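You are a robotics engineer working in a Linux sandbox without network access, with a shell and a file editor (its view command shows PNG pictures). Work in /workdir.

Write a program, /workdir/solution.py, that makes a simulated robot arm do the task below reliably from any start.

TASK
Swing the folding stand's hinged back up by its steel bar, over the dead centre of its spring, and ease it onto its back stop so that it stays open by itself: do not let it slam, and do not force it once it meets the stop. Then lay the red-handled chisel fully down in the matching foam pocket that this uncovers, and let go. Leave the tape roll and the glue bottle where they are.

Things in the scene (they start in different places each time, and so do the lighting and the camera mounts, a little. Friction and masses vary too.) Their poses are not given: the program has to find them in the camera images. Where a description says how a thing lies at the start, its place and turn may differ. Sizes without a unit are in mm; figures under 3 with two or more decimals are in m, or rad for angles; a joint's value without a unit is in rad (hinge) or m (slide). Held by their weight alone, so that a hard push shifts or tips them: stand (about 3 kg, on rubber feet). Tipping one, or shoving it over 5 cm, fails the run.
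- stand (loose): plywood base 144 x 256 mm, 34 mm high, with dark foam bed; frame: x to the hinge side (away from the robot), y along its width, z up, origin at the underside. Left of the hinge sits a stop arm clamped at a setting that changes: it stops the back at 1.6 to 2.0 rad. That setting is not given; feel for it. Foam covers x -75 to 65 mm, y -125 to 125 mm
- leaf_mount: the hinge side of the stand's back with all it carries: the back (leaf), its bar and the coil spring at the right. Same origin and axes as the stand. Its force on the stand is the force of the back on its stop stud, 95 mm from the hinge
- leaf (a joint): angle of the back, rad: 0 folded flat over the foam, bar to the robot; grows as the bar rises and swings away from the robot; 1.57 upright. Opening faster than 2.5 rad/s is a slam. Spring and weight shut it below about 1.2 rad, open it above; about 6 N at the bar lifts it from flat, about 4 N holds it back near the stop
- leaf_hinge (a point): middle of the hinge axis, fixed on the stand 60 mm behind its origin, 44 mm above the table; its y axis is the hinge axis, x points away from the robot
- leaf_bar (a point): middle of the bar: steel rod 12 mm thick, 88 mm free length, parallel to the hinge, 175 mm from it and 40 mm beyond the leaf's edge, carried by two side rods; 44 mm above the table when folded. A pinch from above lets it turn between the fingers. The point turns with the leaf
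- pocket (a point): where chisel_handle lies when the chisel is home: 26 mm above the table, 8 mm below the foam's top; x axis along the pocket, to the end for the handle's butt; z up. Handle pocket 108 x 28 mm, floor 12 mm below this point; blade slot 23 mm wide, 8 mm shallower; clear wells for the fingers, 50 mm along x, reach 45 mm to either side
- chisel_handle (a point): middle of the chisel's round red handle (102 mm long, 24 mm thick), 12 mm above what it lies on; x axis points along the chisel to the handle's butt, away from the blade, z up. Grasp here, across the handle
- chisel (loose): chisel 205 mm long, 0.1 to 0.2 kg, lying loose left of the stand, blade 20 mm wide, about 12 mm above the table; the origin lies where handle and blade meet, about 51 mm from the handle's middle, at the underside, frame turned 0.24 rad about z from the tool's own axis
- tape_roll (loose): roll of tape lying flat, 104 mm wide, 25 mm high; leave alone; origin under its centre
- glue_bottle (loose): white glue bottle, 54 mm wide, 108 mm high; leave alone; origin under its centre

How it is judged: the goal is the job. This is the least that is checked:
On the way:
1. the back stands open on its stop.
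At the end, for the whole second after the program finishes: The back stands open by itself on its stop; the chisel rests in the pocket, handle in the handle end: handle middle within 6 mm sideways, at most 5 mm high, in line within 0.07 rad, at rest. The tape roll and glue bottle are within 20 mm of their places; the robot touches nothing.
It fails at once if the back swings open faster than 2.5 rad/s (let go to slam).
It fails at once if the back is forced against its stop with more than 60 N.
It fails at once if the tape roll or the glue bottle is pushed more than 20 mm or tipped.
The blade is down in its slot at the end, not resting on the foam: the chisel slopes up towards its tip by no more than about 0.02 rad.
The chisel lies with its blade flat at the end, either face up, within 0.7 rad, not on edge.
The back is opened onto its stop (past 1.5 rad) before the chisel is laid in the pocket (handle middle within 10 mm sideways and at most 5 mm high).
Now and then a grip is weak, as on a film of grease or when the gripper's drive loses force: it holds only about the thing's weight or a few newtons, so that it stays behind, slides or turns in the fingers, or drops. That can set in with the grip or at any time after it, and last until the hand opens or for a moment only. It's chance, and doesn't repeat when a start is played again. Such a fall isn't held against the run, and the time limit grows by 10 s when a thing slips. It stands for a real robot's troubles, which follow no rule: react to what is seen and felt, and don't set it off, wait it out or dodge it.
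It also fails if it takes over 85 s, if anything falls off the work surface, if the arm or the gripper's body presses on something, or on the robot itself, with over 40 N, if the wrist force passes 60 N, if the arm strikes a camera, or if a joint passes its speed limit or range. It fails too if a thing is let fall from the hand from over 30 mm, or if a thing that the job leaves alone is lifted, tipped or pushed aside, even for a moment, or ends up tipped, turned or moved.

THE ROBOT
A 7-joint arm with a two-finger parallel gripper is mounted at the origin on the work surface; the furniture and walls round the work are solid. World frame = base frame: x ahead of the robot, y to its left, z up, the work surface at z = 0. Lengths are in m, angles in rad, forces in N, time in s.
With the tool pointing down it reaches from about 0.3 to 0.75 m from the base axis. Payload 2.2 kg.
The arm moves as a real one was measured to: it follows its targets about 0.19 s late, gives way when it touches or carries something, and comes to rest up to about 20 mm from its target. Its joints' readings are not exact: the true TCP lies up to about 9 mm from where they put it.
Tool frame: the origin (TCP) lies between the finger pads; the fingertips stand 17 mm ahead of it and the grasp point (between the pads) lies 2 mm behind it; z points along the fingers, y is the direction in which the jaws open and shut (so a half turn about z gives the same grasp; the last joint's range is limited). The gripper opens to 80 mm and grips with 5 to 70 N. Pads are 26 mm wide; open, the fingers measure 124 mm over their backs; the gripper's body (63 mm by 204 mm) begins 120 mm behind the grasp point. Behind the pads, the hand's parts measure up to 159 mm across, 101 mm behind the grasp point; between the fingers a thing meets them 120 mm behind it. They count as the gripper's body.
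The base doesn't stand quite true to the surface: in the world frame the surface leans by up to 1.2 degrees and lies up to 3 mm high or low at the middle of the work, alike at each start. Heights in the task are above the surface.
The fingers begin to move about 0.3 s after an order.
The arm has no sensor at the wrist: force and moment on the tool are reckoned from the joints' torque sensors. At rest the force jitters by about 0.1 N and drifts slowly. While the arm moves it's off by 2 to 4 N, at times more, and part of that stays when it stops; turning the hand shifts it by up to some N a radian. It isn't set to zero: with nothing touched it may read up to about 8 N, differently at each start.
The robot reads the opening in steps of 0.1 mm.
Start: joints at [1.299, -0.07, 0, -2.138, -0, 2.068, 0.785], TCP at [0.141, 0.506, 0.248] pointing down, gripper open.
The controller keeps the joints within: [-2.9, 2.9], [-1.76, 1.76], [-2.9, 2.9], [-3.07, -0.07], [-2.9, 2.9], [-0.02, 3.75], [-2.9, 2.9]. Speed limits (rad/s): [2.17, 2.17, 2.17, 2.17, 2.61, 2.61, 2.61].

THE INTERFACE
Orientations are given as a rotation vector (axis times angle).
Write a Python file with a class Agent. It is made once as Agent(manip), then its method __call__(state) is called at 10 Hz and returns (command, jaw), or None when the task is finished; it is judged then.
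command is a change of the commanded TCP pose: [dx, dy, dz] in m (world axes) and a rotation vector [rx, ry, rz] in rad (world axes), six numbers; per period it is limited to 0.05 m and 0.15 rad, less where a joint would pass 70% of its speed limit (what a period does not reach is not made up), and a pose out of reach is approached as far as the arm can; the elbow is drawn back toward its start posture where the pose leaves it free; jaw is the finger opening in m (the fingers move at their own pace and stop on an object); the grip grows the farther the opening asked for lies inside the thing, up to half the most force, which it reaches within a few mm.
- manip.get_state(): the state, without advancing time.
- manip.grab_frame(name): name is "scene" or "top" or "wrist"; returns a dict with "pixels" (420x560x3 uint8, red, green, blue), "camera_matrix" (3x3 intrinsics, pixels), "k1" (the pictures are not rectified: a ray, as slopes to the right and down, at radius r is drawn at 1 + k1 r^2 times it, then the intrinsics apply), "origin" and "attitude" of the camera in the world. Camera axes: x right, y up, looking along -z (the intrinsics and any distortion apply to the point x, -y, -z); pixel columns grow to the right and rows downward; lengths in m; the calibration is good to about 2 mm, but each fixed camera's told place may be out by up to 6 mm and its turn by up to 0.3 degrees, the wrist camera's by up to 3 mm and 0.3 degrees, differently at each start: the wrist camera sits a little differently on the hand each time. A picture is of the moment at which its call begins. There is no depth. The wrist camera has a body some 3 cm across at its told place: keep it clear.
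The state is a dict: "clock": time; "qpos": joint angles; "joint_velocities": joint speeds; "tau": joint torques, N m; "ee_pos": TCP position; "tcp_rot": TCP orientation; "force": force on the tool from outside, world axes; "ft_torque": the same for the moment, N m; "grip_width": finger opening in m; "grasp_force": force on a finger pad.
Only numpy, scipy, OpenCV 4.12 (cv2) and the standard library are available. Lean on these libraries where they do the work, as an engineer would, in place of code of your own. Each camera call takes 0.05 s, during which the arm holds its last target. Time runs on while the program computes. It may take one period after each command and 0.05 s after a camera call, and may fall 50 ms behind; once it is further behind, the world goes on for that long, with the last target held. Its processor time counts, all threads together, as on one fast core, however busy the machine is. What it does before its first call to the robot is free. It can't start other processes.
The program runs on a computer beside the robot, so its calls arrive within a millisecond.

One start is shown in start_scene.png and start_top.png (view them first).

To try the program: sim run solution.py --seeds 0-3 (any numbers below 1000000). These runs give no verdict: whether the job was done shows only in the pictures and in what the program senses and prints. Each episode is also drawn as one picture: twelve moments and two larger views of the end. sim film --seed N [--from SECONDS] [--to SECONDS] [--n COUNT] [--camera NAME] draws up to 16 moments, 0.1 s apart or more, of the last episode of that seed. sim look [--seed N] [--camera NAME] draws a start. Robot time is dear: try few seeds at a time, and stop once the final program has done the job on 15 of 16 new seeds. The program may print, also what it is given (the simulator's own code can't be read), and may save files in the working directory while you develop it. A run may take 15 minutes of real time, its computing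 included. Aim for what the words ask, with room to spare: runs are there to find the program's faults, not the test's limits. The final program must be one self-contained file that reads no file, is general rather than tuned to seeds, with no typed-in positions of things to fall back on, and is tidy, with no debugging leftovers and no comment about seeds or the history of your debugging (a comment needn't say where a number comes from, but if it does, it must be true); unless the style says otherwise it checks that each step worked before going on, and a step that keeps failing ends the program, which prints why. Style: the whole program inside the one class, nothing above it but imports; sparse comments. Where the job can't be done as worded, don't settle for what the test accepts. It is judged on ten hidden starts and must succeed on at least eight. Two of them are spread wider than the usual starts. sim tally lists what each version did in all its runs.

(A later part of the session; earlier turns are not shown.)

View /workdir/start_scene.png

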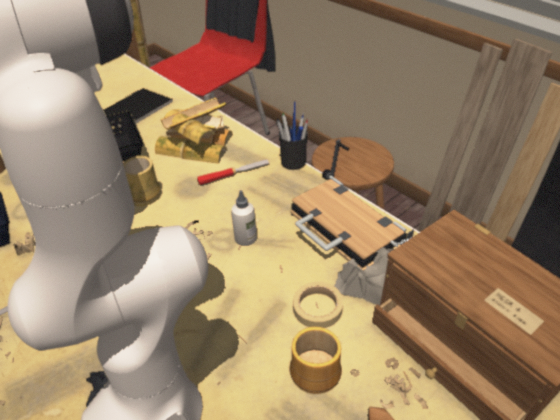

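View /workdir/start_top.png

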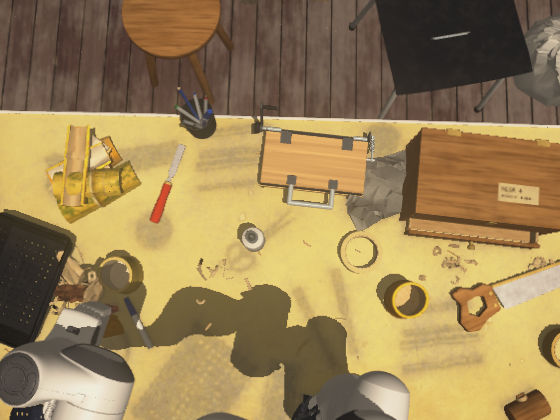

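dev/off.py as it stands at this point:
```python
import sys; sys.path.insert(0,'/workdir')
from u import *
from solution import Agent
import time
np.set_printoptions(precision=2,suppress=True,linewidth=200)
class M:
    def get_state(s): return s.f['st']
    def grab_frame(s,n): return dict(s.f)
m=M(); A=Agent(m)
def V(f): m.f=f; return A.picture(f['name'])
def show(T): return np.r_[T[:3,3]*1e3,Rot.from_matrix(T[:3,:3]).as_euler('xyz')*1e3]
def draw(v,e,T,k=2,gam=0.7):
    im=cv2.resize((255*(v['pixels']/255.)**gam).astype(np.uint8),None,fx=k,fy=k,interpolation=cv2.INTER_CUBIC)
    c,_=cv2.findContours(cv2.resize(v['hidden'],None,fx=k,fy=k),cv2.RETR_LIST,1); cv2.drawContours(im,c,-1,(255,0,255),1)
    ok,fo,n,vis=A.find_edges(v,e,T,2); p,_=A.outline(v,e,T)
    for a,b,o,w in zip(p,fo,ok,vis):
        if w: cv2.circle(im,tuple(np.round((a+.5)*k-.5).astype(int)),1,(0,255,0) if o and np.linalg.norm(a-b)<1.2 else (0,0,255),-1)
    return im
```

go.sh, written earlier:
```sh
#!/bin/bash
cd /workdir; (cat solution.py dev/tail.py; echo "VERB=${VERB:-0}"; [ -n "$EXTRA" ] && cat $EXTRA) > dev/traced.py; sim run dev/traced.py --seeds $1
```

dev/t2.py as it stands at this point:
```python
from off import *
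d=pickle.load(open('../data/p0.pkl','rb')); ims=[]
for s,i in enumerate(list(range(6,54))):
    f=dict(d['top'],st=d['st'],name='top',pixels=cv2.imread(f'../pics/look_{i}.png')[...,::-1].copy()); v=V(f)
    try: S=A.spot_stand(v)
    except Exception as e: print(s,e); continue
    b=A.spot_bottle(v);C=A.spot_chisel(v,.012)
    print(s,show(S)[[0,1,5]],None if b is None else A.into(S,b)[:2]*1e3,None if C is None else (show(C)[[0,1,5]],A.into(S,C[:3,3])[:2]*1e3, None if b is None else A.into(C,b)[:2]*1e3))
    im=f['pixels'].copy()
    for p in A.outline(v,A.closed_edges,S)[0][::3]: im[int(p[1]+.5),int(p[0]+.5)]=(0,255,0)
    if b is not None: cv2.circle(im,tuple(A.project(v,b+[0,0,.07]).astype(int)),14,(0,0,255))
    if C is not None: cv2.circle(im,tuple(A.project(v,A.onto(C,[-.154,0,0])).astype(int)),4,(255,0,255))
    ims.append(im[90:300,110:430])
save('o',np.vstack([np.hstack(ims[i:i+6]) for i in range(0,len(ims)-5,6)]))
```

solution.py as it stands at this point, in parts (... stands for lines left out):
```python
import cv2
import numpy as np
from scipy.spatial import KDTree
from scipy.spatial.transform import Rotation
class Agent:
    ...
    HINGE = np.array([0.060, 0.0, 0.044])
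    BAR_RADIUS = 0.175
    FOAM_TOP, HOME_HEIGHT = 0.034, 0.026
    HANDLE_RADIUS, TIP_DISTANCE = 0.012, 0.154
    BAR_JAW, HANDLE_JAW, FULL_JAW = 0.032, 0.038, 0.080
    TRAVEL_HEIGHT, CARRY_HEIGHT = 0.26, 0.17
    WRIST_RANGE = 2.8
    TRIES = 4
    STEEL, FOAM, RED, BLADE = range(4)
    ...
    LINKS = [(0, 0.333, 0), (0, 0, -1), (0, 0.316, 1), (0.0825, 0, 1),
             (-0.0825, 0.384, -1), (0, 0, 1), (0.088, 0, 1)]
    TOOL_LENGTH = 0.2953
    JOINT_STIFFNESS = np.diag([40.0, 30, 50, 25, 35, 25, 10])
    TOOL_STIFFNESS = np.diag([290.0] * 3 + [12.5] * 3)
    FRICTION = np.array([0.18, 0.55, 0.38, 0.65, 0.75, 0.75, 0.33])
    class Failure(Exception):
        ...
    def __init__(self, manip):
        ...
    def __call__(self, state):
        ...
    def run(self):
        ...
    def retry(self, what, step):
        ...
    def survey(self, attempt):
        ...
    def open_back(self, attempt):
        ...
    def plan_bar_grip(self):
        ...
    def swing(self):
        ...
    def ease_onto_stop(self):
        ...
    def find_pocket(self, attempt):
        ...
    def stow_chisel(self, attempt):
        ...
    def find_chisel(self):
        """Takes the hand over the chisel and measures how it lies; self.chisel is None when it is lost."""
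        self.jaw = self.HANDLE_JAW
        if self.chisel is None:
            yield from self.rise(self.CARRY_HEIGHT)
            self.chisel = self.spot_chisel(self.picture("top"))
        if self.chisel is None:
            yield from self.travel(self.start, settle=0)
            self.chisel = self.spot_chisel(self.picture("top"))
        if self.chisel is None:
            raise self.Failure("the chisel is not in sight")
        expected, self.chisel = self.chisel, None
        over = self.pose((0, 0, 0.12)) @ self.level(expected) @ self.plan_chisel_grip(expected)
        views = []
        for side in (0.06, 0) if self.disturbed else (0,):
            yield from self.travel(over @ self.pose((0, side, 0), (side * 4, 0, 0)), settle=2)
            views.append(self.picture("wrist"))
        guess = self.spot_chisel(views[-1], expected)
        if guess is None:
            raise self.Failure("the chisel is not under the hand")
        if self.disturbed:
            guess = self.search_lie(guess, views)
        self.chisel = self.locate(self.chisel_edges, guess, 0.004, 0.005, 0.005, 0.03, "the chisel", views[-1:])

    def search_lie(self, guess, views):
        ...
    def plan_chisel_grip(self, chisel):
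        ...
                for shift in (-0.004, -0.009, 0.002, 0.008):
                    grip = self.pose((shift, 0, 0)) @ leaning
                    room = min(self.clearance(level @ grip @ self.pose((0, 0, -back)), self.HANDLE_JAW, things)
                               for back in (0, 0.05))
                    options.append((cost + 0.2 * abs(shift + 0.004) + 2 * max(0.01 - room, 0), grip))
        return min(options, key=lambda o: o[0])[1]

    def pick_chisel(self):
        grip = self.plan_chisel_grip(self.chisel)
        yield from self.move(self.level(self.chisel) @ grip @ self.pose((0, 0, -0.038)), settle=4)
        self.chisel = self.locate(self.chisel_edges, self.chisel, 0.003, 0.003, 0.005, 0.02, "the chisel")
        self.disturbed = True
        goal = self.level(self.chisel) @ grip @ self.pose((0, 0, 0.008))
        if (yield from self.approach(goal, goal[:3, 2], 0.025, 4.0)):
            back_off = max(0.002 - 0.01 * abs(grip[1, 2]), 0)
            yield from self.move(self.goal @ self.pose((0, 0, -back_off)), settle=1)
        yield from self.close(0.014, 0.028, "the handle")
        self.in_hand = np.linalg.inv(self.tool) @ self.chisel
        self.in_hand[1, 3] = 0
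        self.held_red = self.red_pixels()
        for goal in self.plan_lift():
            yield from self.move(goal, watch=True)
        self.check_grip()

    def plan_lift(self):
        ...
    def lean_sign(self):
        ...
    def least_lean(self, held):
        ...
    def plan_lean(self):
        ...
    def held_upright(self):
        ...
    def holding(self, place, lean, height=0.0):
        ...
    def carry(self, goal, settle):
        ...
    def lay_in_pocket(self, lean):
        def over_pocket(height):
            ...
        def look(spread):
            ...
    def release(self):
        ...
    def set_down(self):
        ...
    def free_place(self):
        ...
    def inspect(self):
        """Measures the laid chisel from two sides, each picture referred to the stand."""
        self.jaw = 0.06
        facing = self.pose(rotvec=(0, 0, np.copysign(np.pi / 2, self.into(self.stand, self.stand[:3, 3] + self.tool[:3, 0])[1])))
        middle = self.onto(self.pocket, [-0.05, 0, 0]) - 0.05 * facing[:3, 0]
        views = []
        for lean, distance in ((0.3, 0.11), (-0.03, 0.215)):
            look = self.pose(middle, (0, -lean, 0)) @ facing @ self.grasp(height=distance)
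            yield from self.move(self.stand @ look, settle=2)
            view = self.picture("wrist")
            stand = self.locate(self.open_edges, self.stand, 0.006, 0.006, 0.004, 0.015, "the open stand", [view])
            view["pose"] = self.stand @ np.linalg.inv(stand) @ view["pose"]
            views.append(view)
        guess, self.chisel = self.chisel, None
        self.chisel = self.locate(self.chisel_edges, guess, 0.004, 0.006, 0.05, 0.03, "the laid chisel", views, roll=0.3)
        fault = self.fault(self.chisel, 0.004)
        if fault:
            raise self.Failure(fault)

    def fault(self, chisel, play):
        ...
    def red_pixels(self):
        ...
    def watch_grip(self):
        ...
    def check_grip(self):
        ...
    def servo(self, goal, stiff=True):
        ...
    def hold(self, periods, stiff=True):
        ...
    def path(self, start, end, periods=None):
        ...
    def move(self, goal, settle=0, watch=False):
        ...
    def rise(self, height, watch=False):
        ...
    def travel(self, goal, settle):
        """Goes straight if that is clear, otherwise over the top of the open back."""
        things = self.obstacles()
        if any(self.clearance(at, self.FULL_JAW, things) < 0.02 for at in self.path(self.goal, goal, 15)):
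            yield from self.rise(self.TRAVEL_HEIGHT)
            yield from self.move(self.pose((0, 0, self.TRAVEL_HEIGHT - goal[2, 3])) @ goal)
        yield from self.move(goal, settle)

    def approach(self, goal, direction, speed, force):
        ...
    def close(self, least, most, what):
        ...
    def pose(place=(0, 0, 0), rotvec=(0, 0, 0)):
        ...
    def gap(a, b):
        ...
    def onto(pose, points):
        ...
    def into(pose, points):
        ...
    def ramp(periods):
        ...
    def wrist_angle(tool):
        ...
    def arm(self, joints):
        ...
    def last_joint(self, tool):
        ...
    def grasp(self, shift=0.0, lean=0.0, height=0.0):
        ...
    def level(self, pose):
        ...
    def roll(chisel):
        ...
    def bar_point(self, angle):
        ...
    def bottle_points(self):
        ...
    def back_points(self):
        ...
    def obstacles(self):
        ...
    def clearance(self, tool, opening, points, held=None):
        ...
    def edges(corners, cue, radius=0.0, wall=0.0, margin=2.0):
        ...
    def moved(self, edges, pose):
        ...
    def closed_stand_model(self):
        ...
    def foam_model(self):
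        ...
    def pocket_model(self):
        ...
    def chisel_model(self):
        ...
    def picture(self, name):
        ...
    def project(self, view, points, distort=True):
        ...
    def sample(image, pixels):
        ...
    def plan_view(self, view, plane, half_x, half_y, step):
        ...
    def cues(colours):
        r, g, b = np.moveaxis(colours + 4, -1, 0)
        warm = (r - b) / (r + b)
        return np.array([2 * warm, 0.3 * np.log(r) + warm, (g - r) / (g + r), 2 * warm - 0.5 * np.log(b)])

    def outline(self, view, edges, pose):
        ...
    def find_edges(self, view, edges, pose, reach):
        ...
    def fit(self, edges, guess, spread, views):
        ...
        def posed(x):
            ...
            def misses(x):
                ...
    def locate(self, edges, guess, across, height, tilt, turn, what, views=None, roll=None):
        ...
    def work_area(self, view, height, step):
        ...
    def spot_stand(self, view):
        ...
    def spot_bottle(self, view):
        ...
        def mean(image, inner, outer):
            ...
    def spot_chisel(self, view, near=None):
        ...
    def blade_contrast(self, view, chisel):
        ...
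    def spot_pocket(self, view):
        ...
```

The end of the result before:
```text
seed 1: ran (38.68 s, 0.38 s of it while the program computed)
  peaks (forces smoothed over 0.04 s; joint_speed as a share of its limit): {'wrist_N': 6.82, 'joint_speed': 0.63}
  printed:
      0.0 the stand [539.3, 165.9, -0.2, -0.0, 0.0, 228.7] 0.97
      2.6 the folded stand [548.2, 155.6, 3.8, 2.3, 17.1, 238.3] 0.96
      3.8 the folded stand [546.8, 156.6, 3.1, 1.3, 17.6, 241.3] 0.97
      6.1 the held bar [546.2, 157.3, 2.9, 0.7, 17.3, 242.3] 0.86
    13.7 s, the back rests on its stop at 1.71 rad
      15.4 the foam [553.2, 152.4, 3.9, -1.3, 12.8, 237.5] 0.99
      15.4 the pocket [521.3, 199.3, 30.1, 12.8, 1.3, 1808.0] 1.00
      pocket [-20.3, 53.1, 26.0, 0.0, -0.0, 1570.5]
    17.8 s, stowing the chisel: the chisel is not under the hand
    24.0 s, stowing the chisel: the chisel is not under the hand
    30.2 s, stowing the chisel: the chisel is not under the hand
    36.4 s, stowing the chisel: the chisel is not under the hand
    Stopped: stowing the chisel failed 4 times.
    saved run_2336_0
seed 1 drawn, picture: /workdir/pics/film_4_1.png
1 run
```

```bash
cd /workdir/dev; cat > vw.py <<'E'
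from off import *
def load(n): return pickle.load(open(f'/workdir/data/run_{n}.pkl','rb'))
def sheet(n,idx=None,k=1,cols=4,out='o'):
    log,fr=load(n); ims=[]
    for i,v in enumerate(fr):
        if idx is not None and i not in idx and i-len(fr) not in idx: continue
        im=cv2.resize((255*(v['pixels']/255.)**.7).astype(np.uint8),None,fx=k,fy=k,interpolation=cv2.INTER_CUBIC)
        for what,e,T in v.get('fits',[]):
            vv=dict(v,pose=v['pose'] if what=='the laid chisel' else v['pose0'])
            ok,fo,nn,vis=A.find_edges(vv,e,T,2); p,_=A.outline(vv,e,T)
            for a,b,o,w in zip(p,fo,ok,vis):
                if w: cv2.circle(im,tuple(np.round((a+.5)*k-.5).astype(int)),int(k>1),(0,255,0) if o and np.linalg.norm(a-b)<1.2 else (0,0,255),-1)
        cv2.putText(im,'%d t=%.1f'%(i,v['st']['clock']),(5,18),0,.6,(255,0,255),2); ims.append(im)
    while len(ims)%cols: ims.append(ims[0]*0)
    save(out,np.vstack([np.hstack(ims[i:i+cols]) for i in range(0,len(ims),cols)]))
def trace(n,t0,t1):
    log,fr=load(n); np.set_printoptions(precision=1)
    for l in log:
        if t0<=l['clock']<=t1:
            T=A.pose(l['ee_pos'],l['tcp_rot'])
            print('%.2f'%l['clock'],l['tag'][-28:],l['ee_pos']*1e3,A.gap(T,l['goal'])*1e3,l['force'],'%.1f %.1f'%(l['grip_width']*1e3,l['grasp_force']))
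E
python3 -c "
from vw import *
sheet('2336_0',range(0,12))
log,fr=load('2336_0')
v=fr[5];c=A.cues(v['pixels'].astype(np.float32))[2]; print(np.percentile(c,[0.1,0.3,0.6,1,3,10,20]))
"
```

View /workdir/data/o.png

```text
[-0.48 -0.44 -0.34 -0.2  -0.18 -0.17 -0.13]
```

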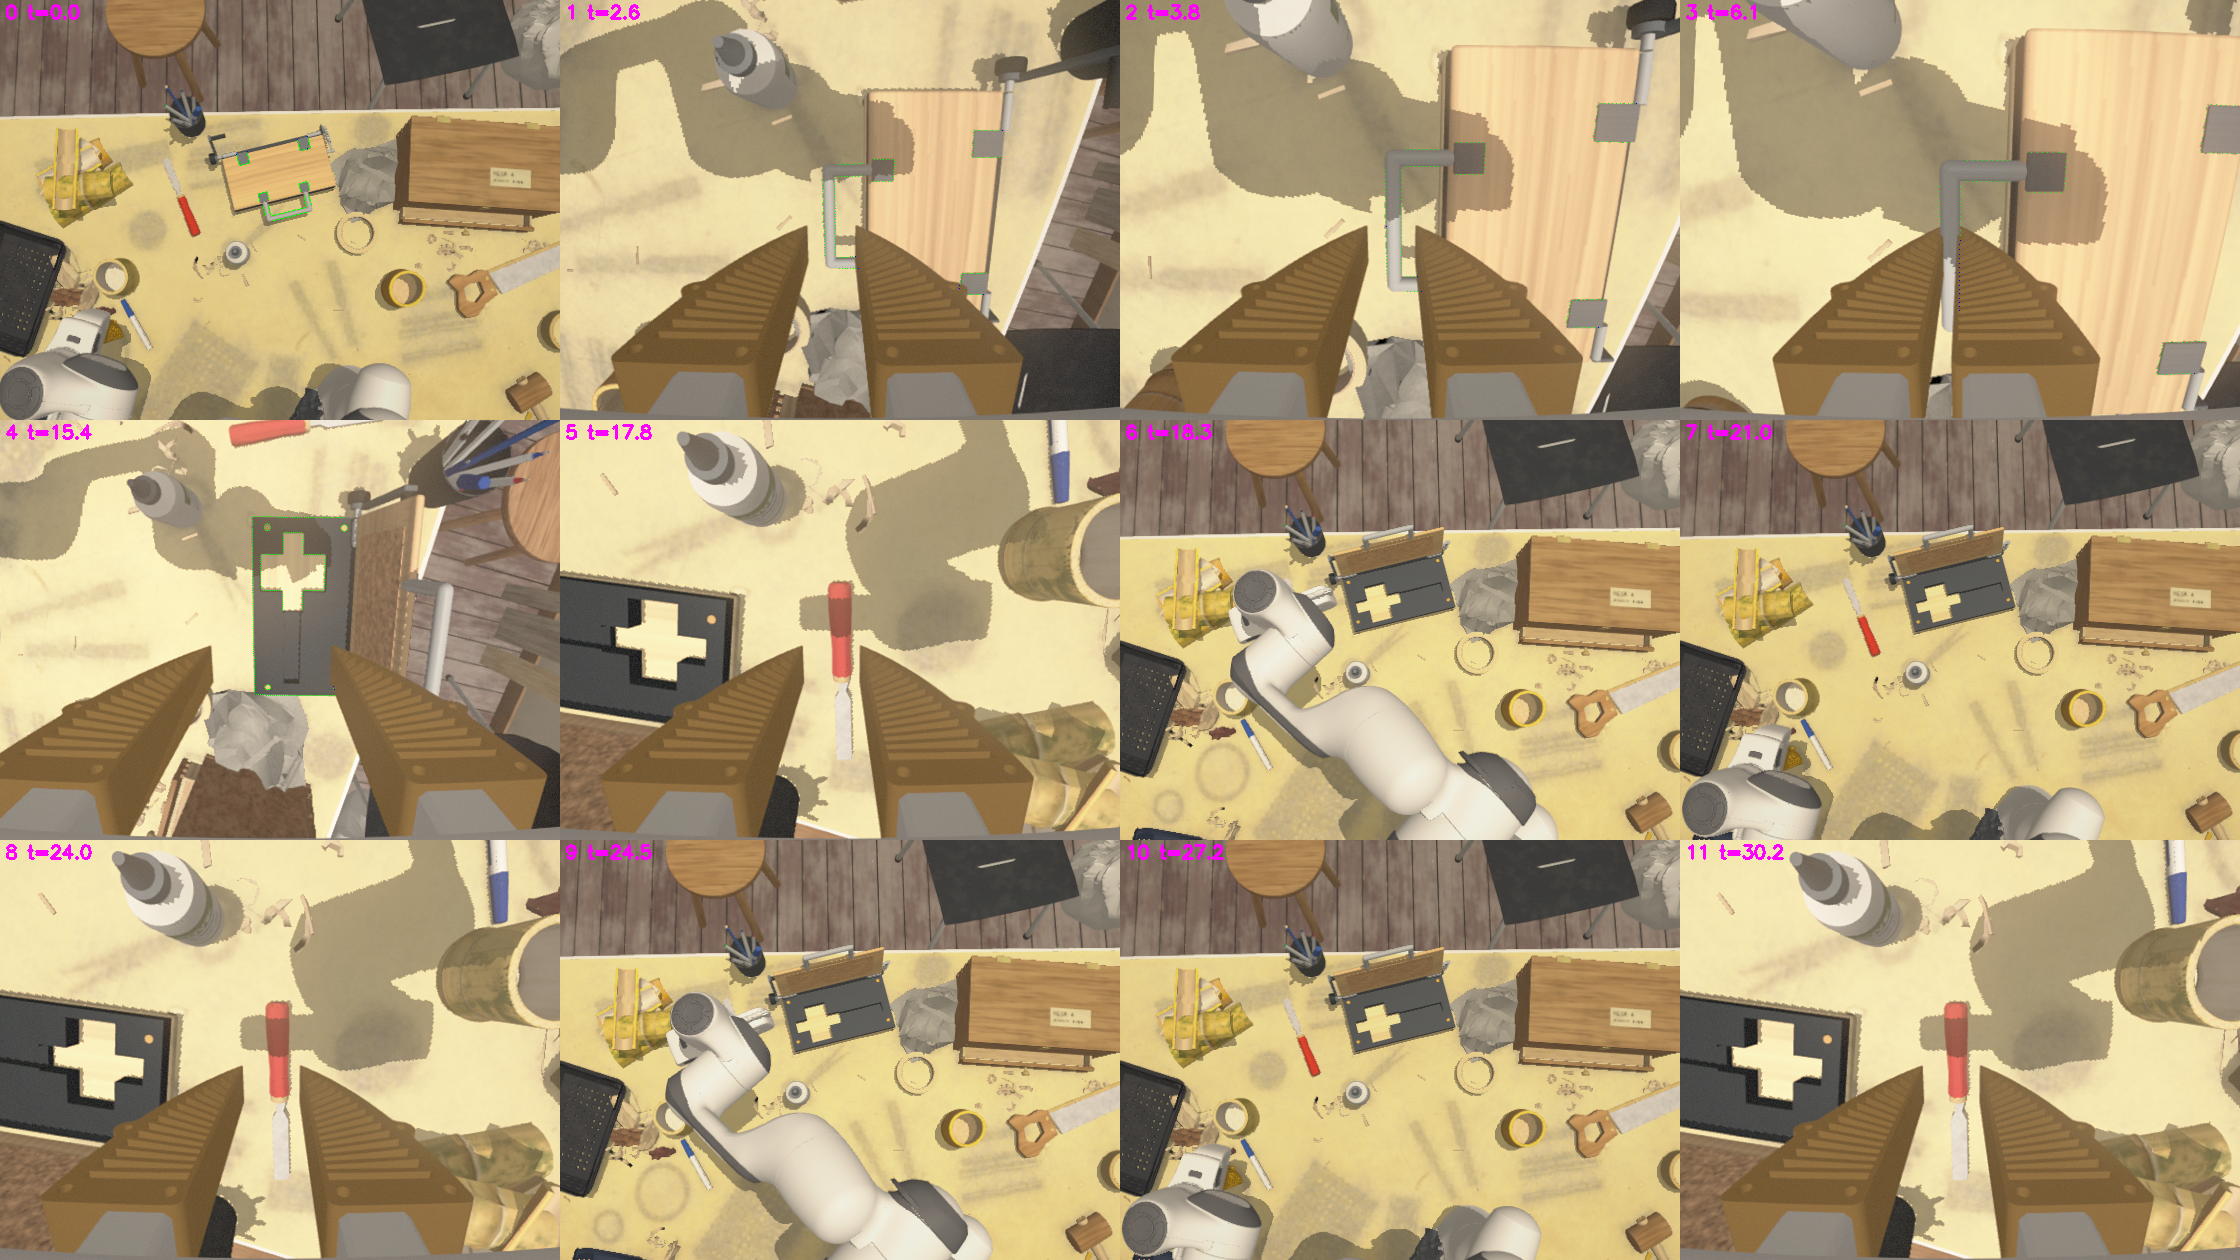

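```bash
cd /workdir; python3 - <<'E'
s=open('solution.py').read()
s=s.replace("(g - r) / (g + r), 2","(abs(g - b) + g - r) / (g + r), 2").replace("< -0.36","< -0.15")
s=s.replace('''lost."""
        self.jaw = self.HANDLE_JAW''','''lost."""
        self.jaw = 0.055''').replace('''    def pick_chisel(self):
''','''    def pick_chisel(self):
        self.jaw = self.HANDLE_JAW
''').replace("self.clearance(at, self.FULL_JAW, things) < 0.02","self.clearance(at, self.jaw, things) < 0.012")
open('solution.py','w').write(s)
E
cd dev; sed -i 's/A.spot_chisel(v,.012)/A.spot_chisel(v)/; s/    b=A.spot_bottle/    A.stand=S;b=A.spot_bottle/' t2.py; python3 t2.py | grep -c None;  python3 t2.py | head -5; cd ..; VERB=1 dev/go.sh 1
```

```text
0
0 [ 577.62   53.78 -197.26] [-226.36  175.25] (array([ 507.4 ,  360.44, 1304.22]), array([-128.96,  286.95]), array([-118.17,   89.43]))
1 [573.05 185.05 249.93] [-175.69  140.78] (array([  460.03,   403.22, -2729.37]), array([-55.54, 239.35]), array([134.49,  77.86]))
2 [ 606.98   97.53 -118.57] [-291.14  153.11] (array([  400.63,   249.83, -2108.33]), array([-222.92,  126.83]), array([  3.75, -73.01]))
3 [580.55 101.56  79.6 ] [-150.39  158.9 ] (array([ 402.71,  379.45, 2652.21]), array([-155.19,  291.15]), array([-75.29, 108.83]))
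4 [ 573.12  139.37 -133.55] [-249.8  138.6] (array([548.77, 348.31, 174.35]), array([-51.95, 203.84]), array([-208.31,   -2.21]))
seed 1: ran (36.41 s, 0.26 s of it while the program computed)
  peaks (forces smoothed over 0.04 s; joint_speed as a share of its limit): {'wrist_N': 7.57, 'joint_speed': 0.47}
  printed:
      0.0 the stand [539.3, 165.9, -0.2, -0.0, 0.0, 228.7] 0.97
      2.5 the folded stand [548.2, 155.6, 3.8, 2.4, 17.3, 238.4] 0.97
      3.8 the folded stand [546.8, 156.6, 3.1, 1.4, 17.8, 241.3] 0.97
      6.0 the held bar [546.2, 157.3, 2.9, 0.7, 17.5, 242.3] 0.86
    13.7 s, the back rests on its stop at 1.71 rad
      15.4 the foam [553.2, 152.4, 4.0, -1.2, 13.2, 237.8] 0.99
      15.4 the pocket [521.3, 199.4, 30.2, 13.2, 1.2, 1808.3] 1.00
      pocket [-20.3, 53.2, 26.0, 0.0, -0.0, 1570.5]
      17.8 the chisel [446.4, 380.1, 18.6, -0.9, -12.6, -2742.9] 1.00
      19.0 the chisel [445.2, 380.6, 18.5, -1.0, -12.2, -2740.0] 1.00
      23.1 in hand [5.3, 0.3, -1.8, -0.9, -3.8, 0.9] w=20.0
      lean -0.17500000000000002 camshift 2.6 q7 -2.05
      27.6 in hand [5.5, -0.0, -2.8, -1.1, -15.3, -1.8] w=20.0
      27.6 the open stand [551.5, 156.5, 4.2, -0.9, 12.0, 241.0] 0.85
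      28.7 in hand [5.5, -0.1, -2.6, -1.1, -19.3, -2.5] w=20.0
      28.7 the open stand [550.4, 157.5, 4.4, -0.7, 10.9, 241.7] 0.88
      31.6 in hand [5.6, -0.1, -2.4, -1.2, -25.0, -1.3] w=20.0
      31.6 the open stand [550.0, 158.0, 4.4, -0.3, 9.9, 242.2] 0.89
      31.6 lie [-0.3, -0.1, 3.4, -176.5, -5.7, 2.4] tip [-0.5  2.5]
      33.8 the open stand [549.7, 155.6, 4.2, -0.1, 8.9, 241.3] 0.90
      34.9 the open stand [552.4, 151.1, 2.8, 0.1, 9.0, 237.1] 1.00
      34.9 the laid chisel [519.7, 206.0, 32.4, 115.7, -6.1, 1813.0] 0.97
      34.9 lie [0.7, -2.2, 1.8, 105.8, -6.4, 0.4] tip [-2.2  0.8]
    Done: the back is open and the chisel lies in its pocket.
    saved run_2336_1
seed 1 drawn, picture: /workdir/pics/film_5_1.png
1 run
```

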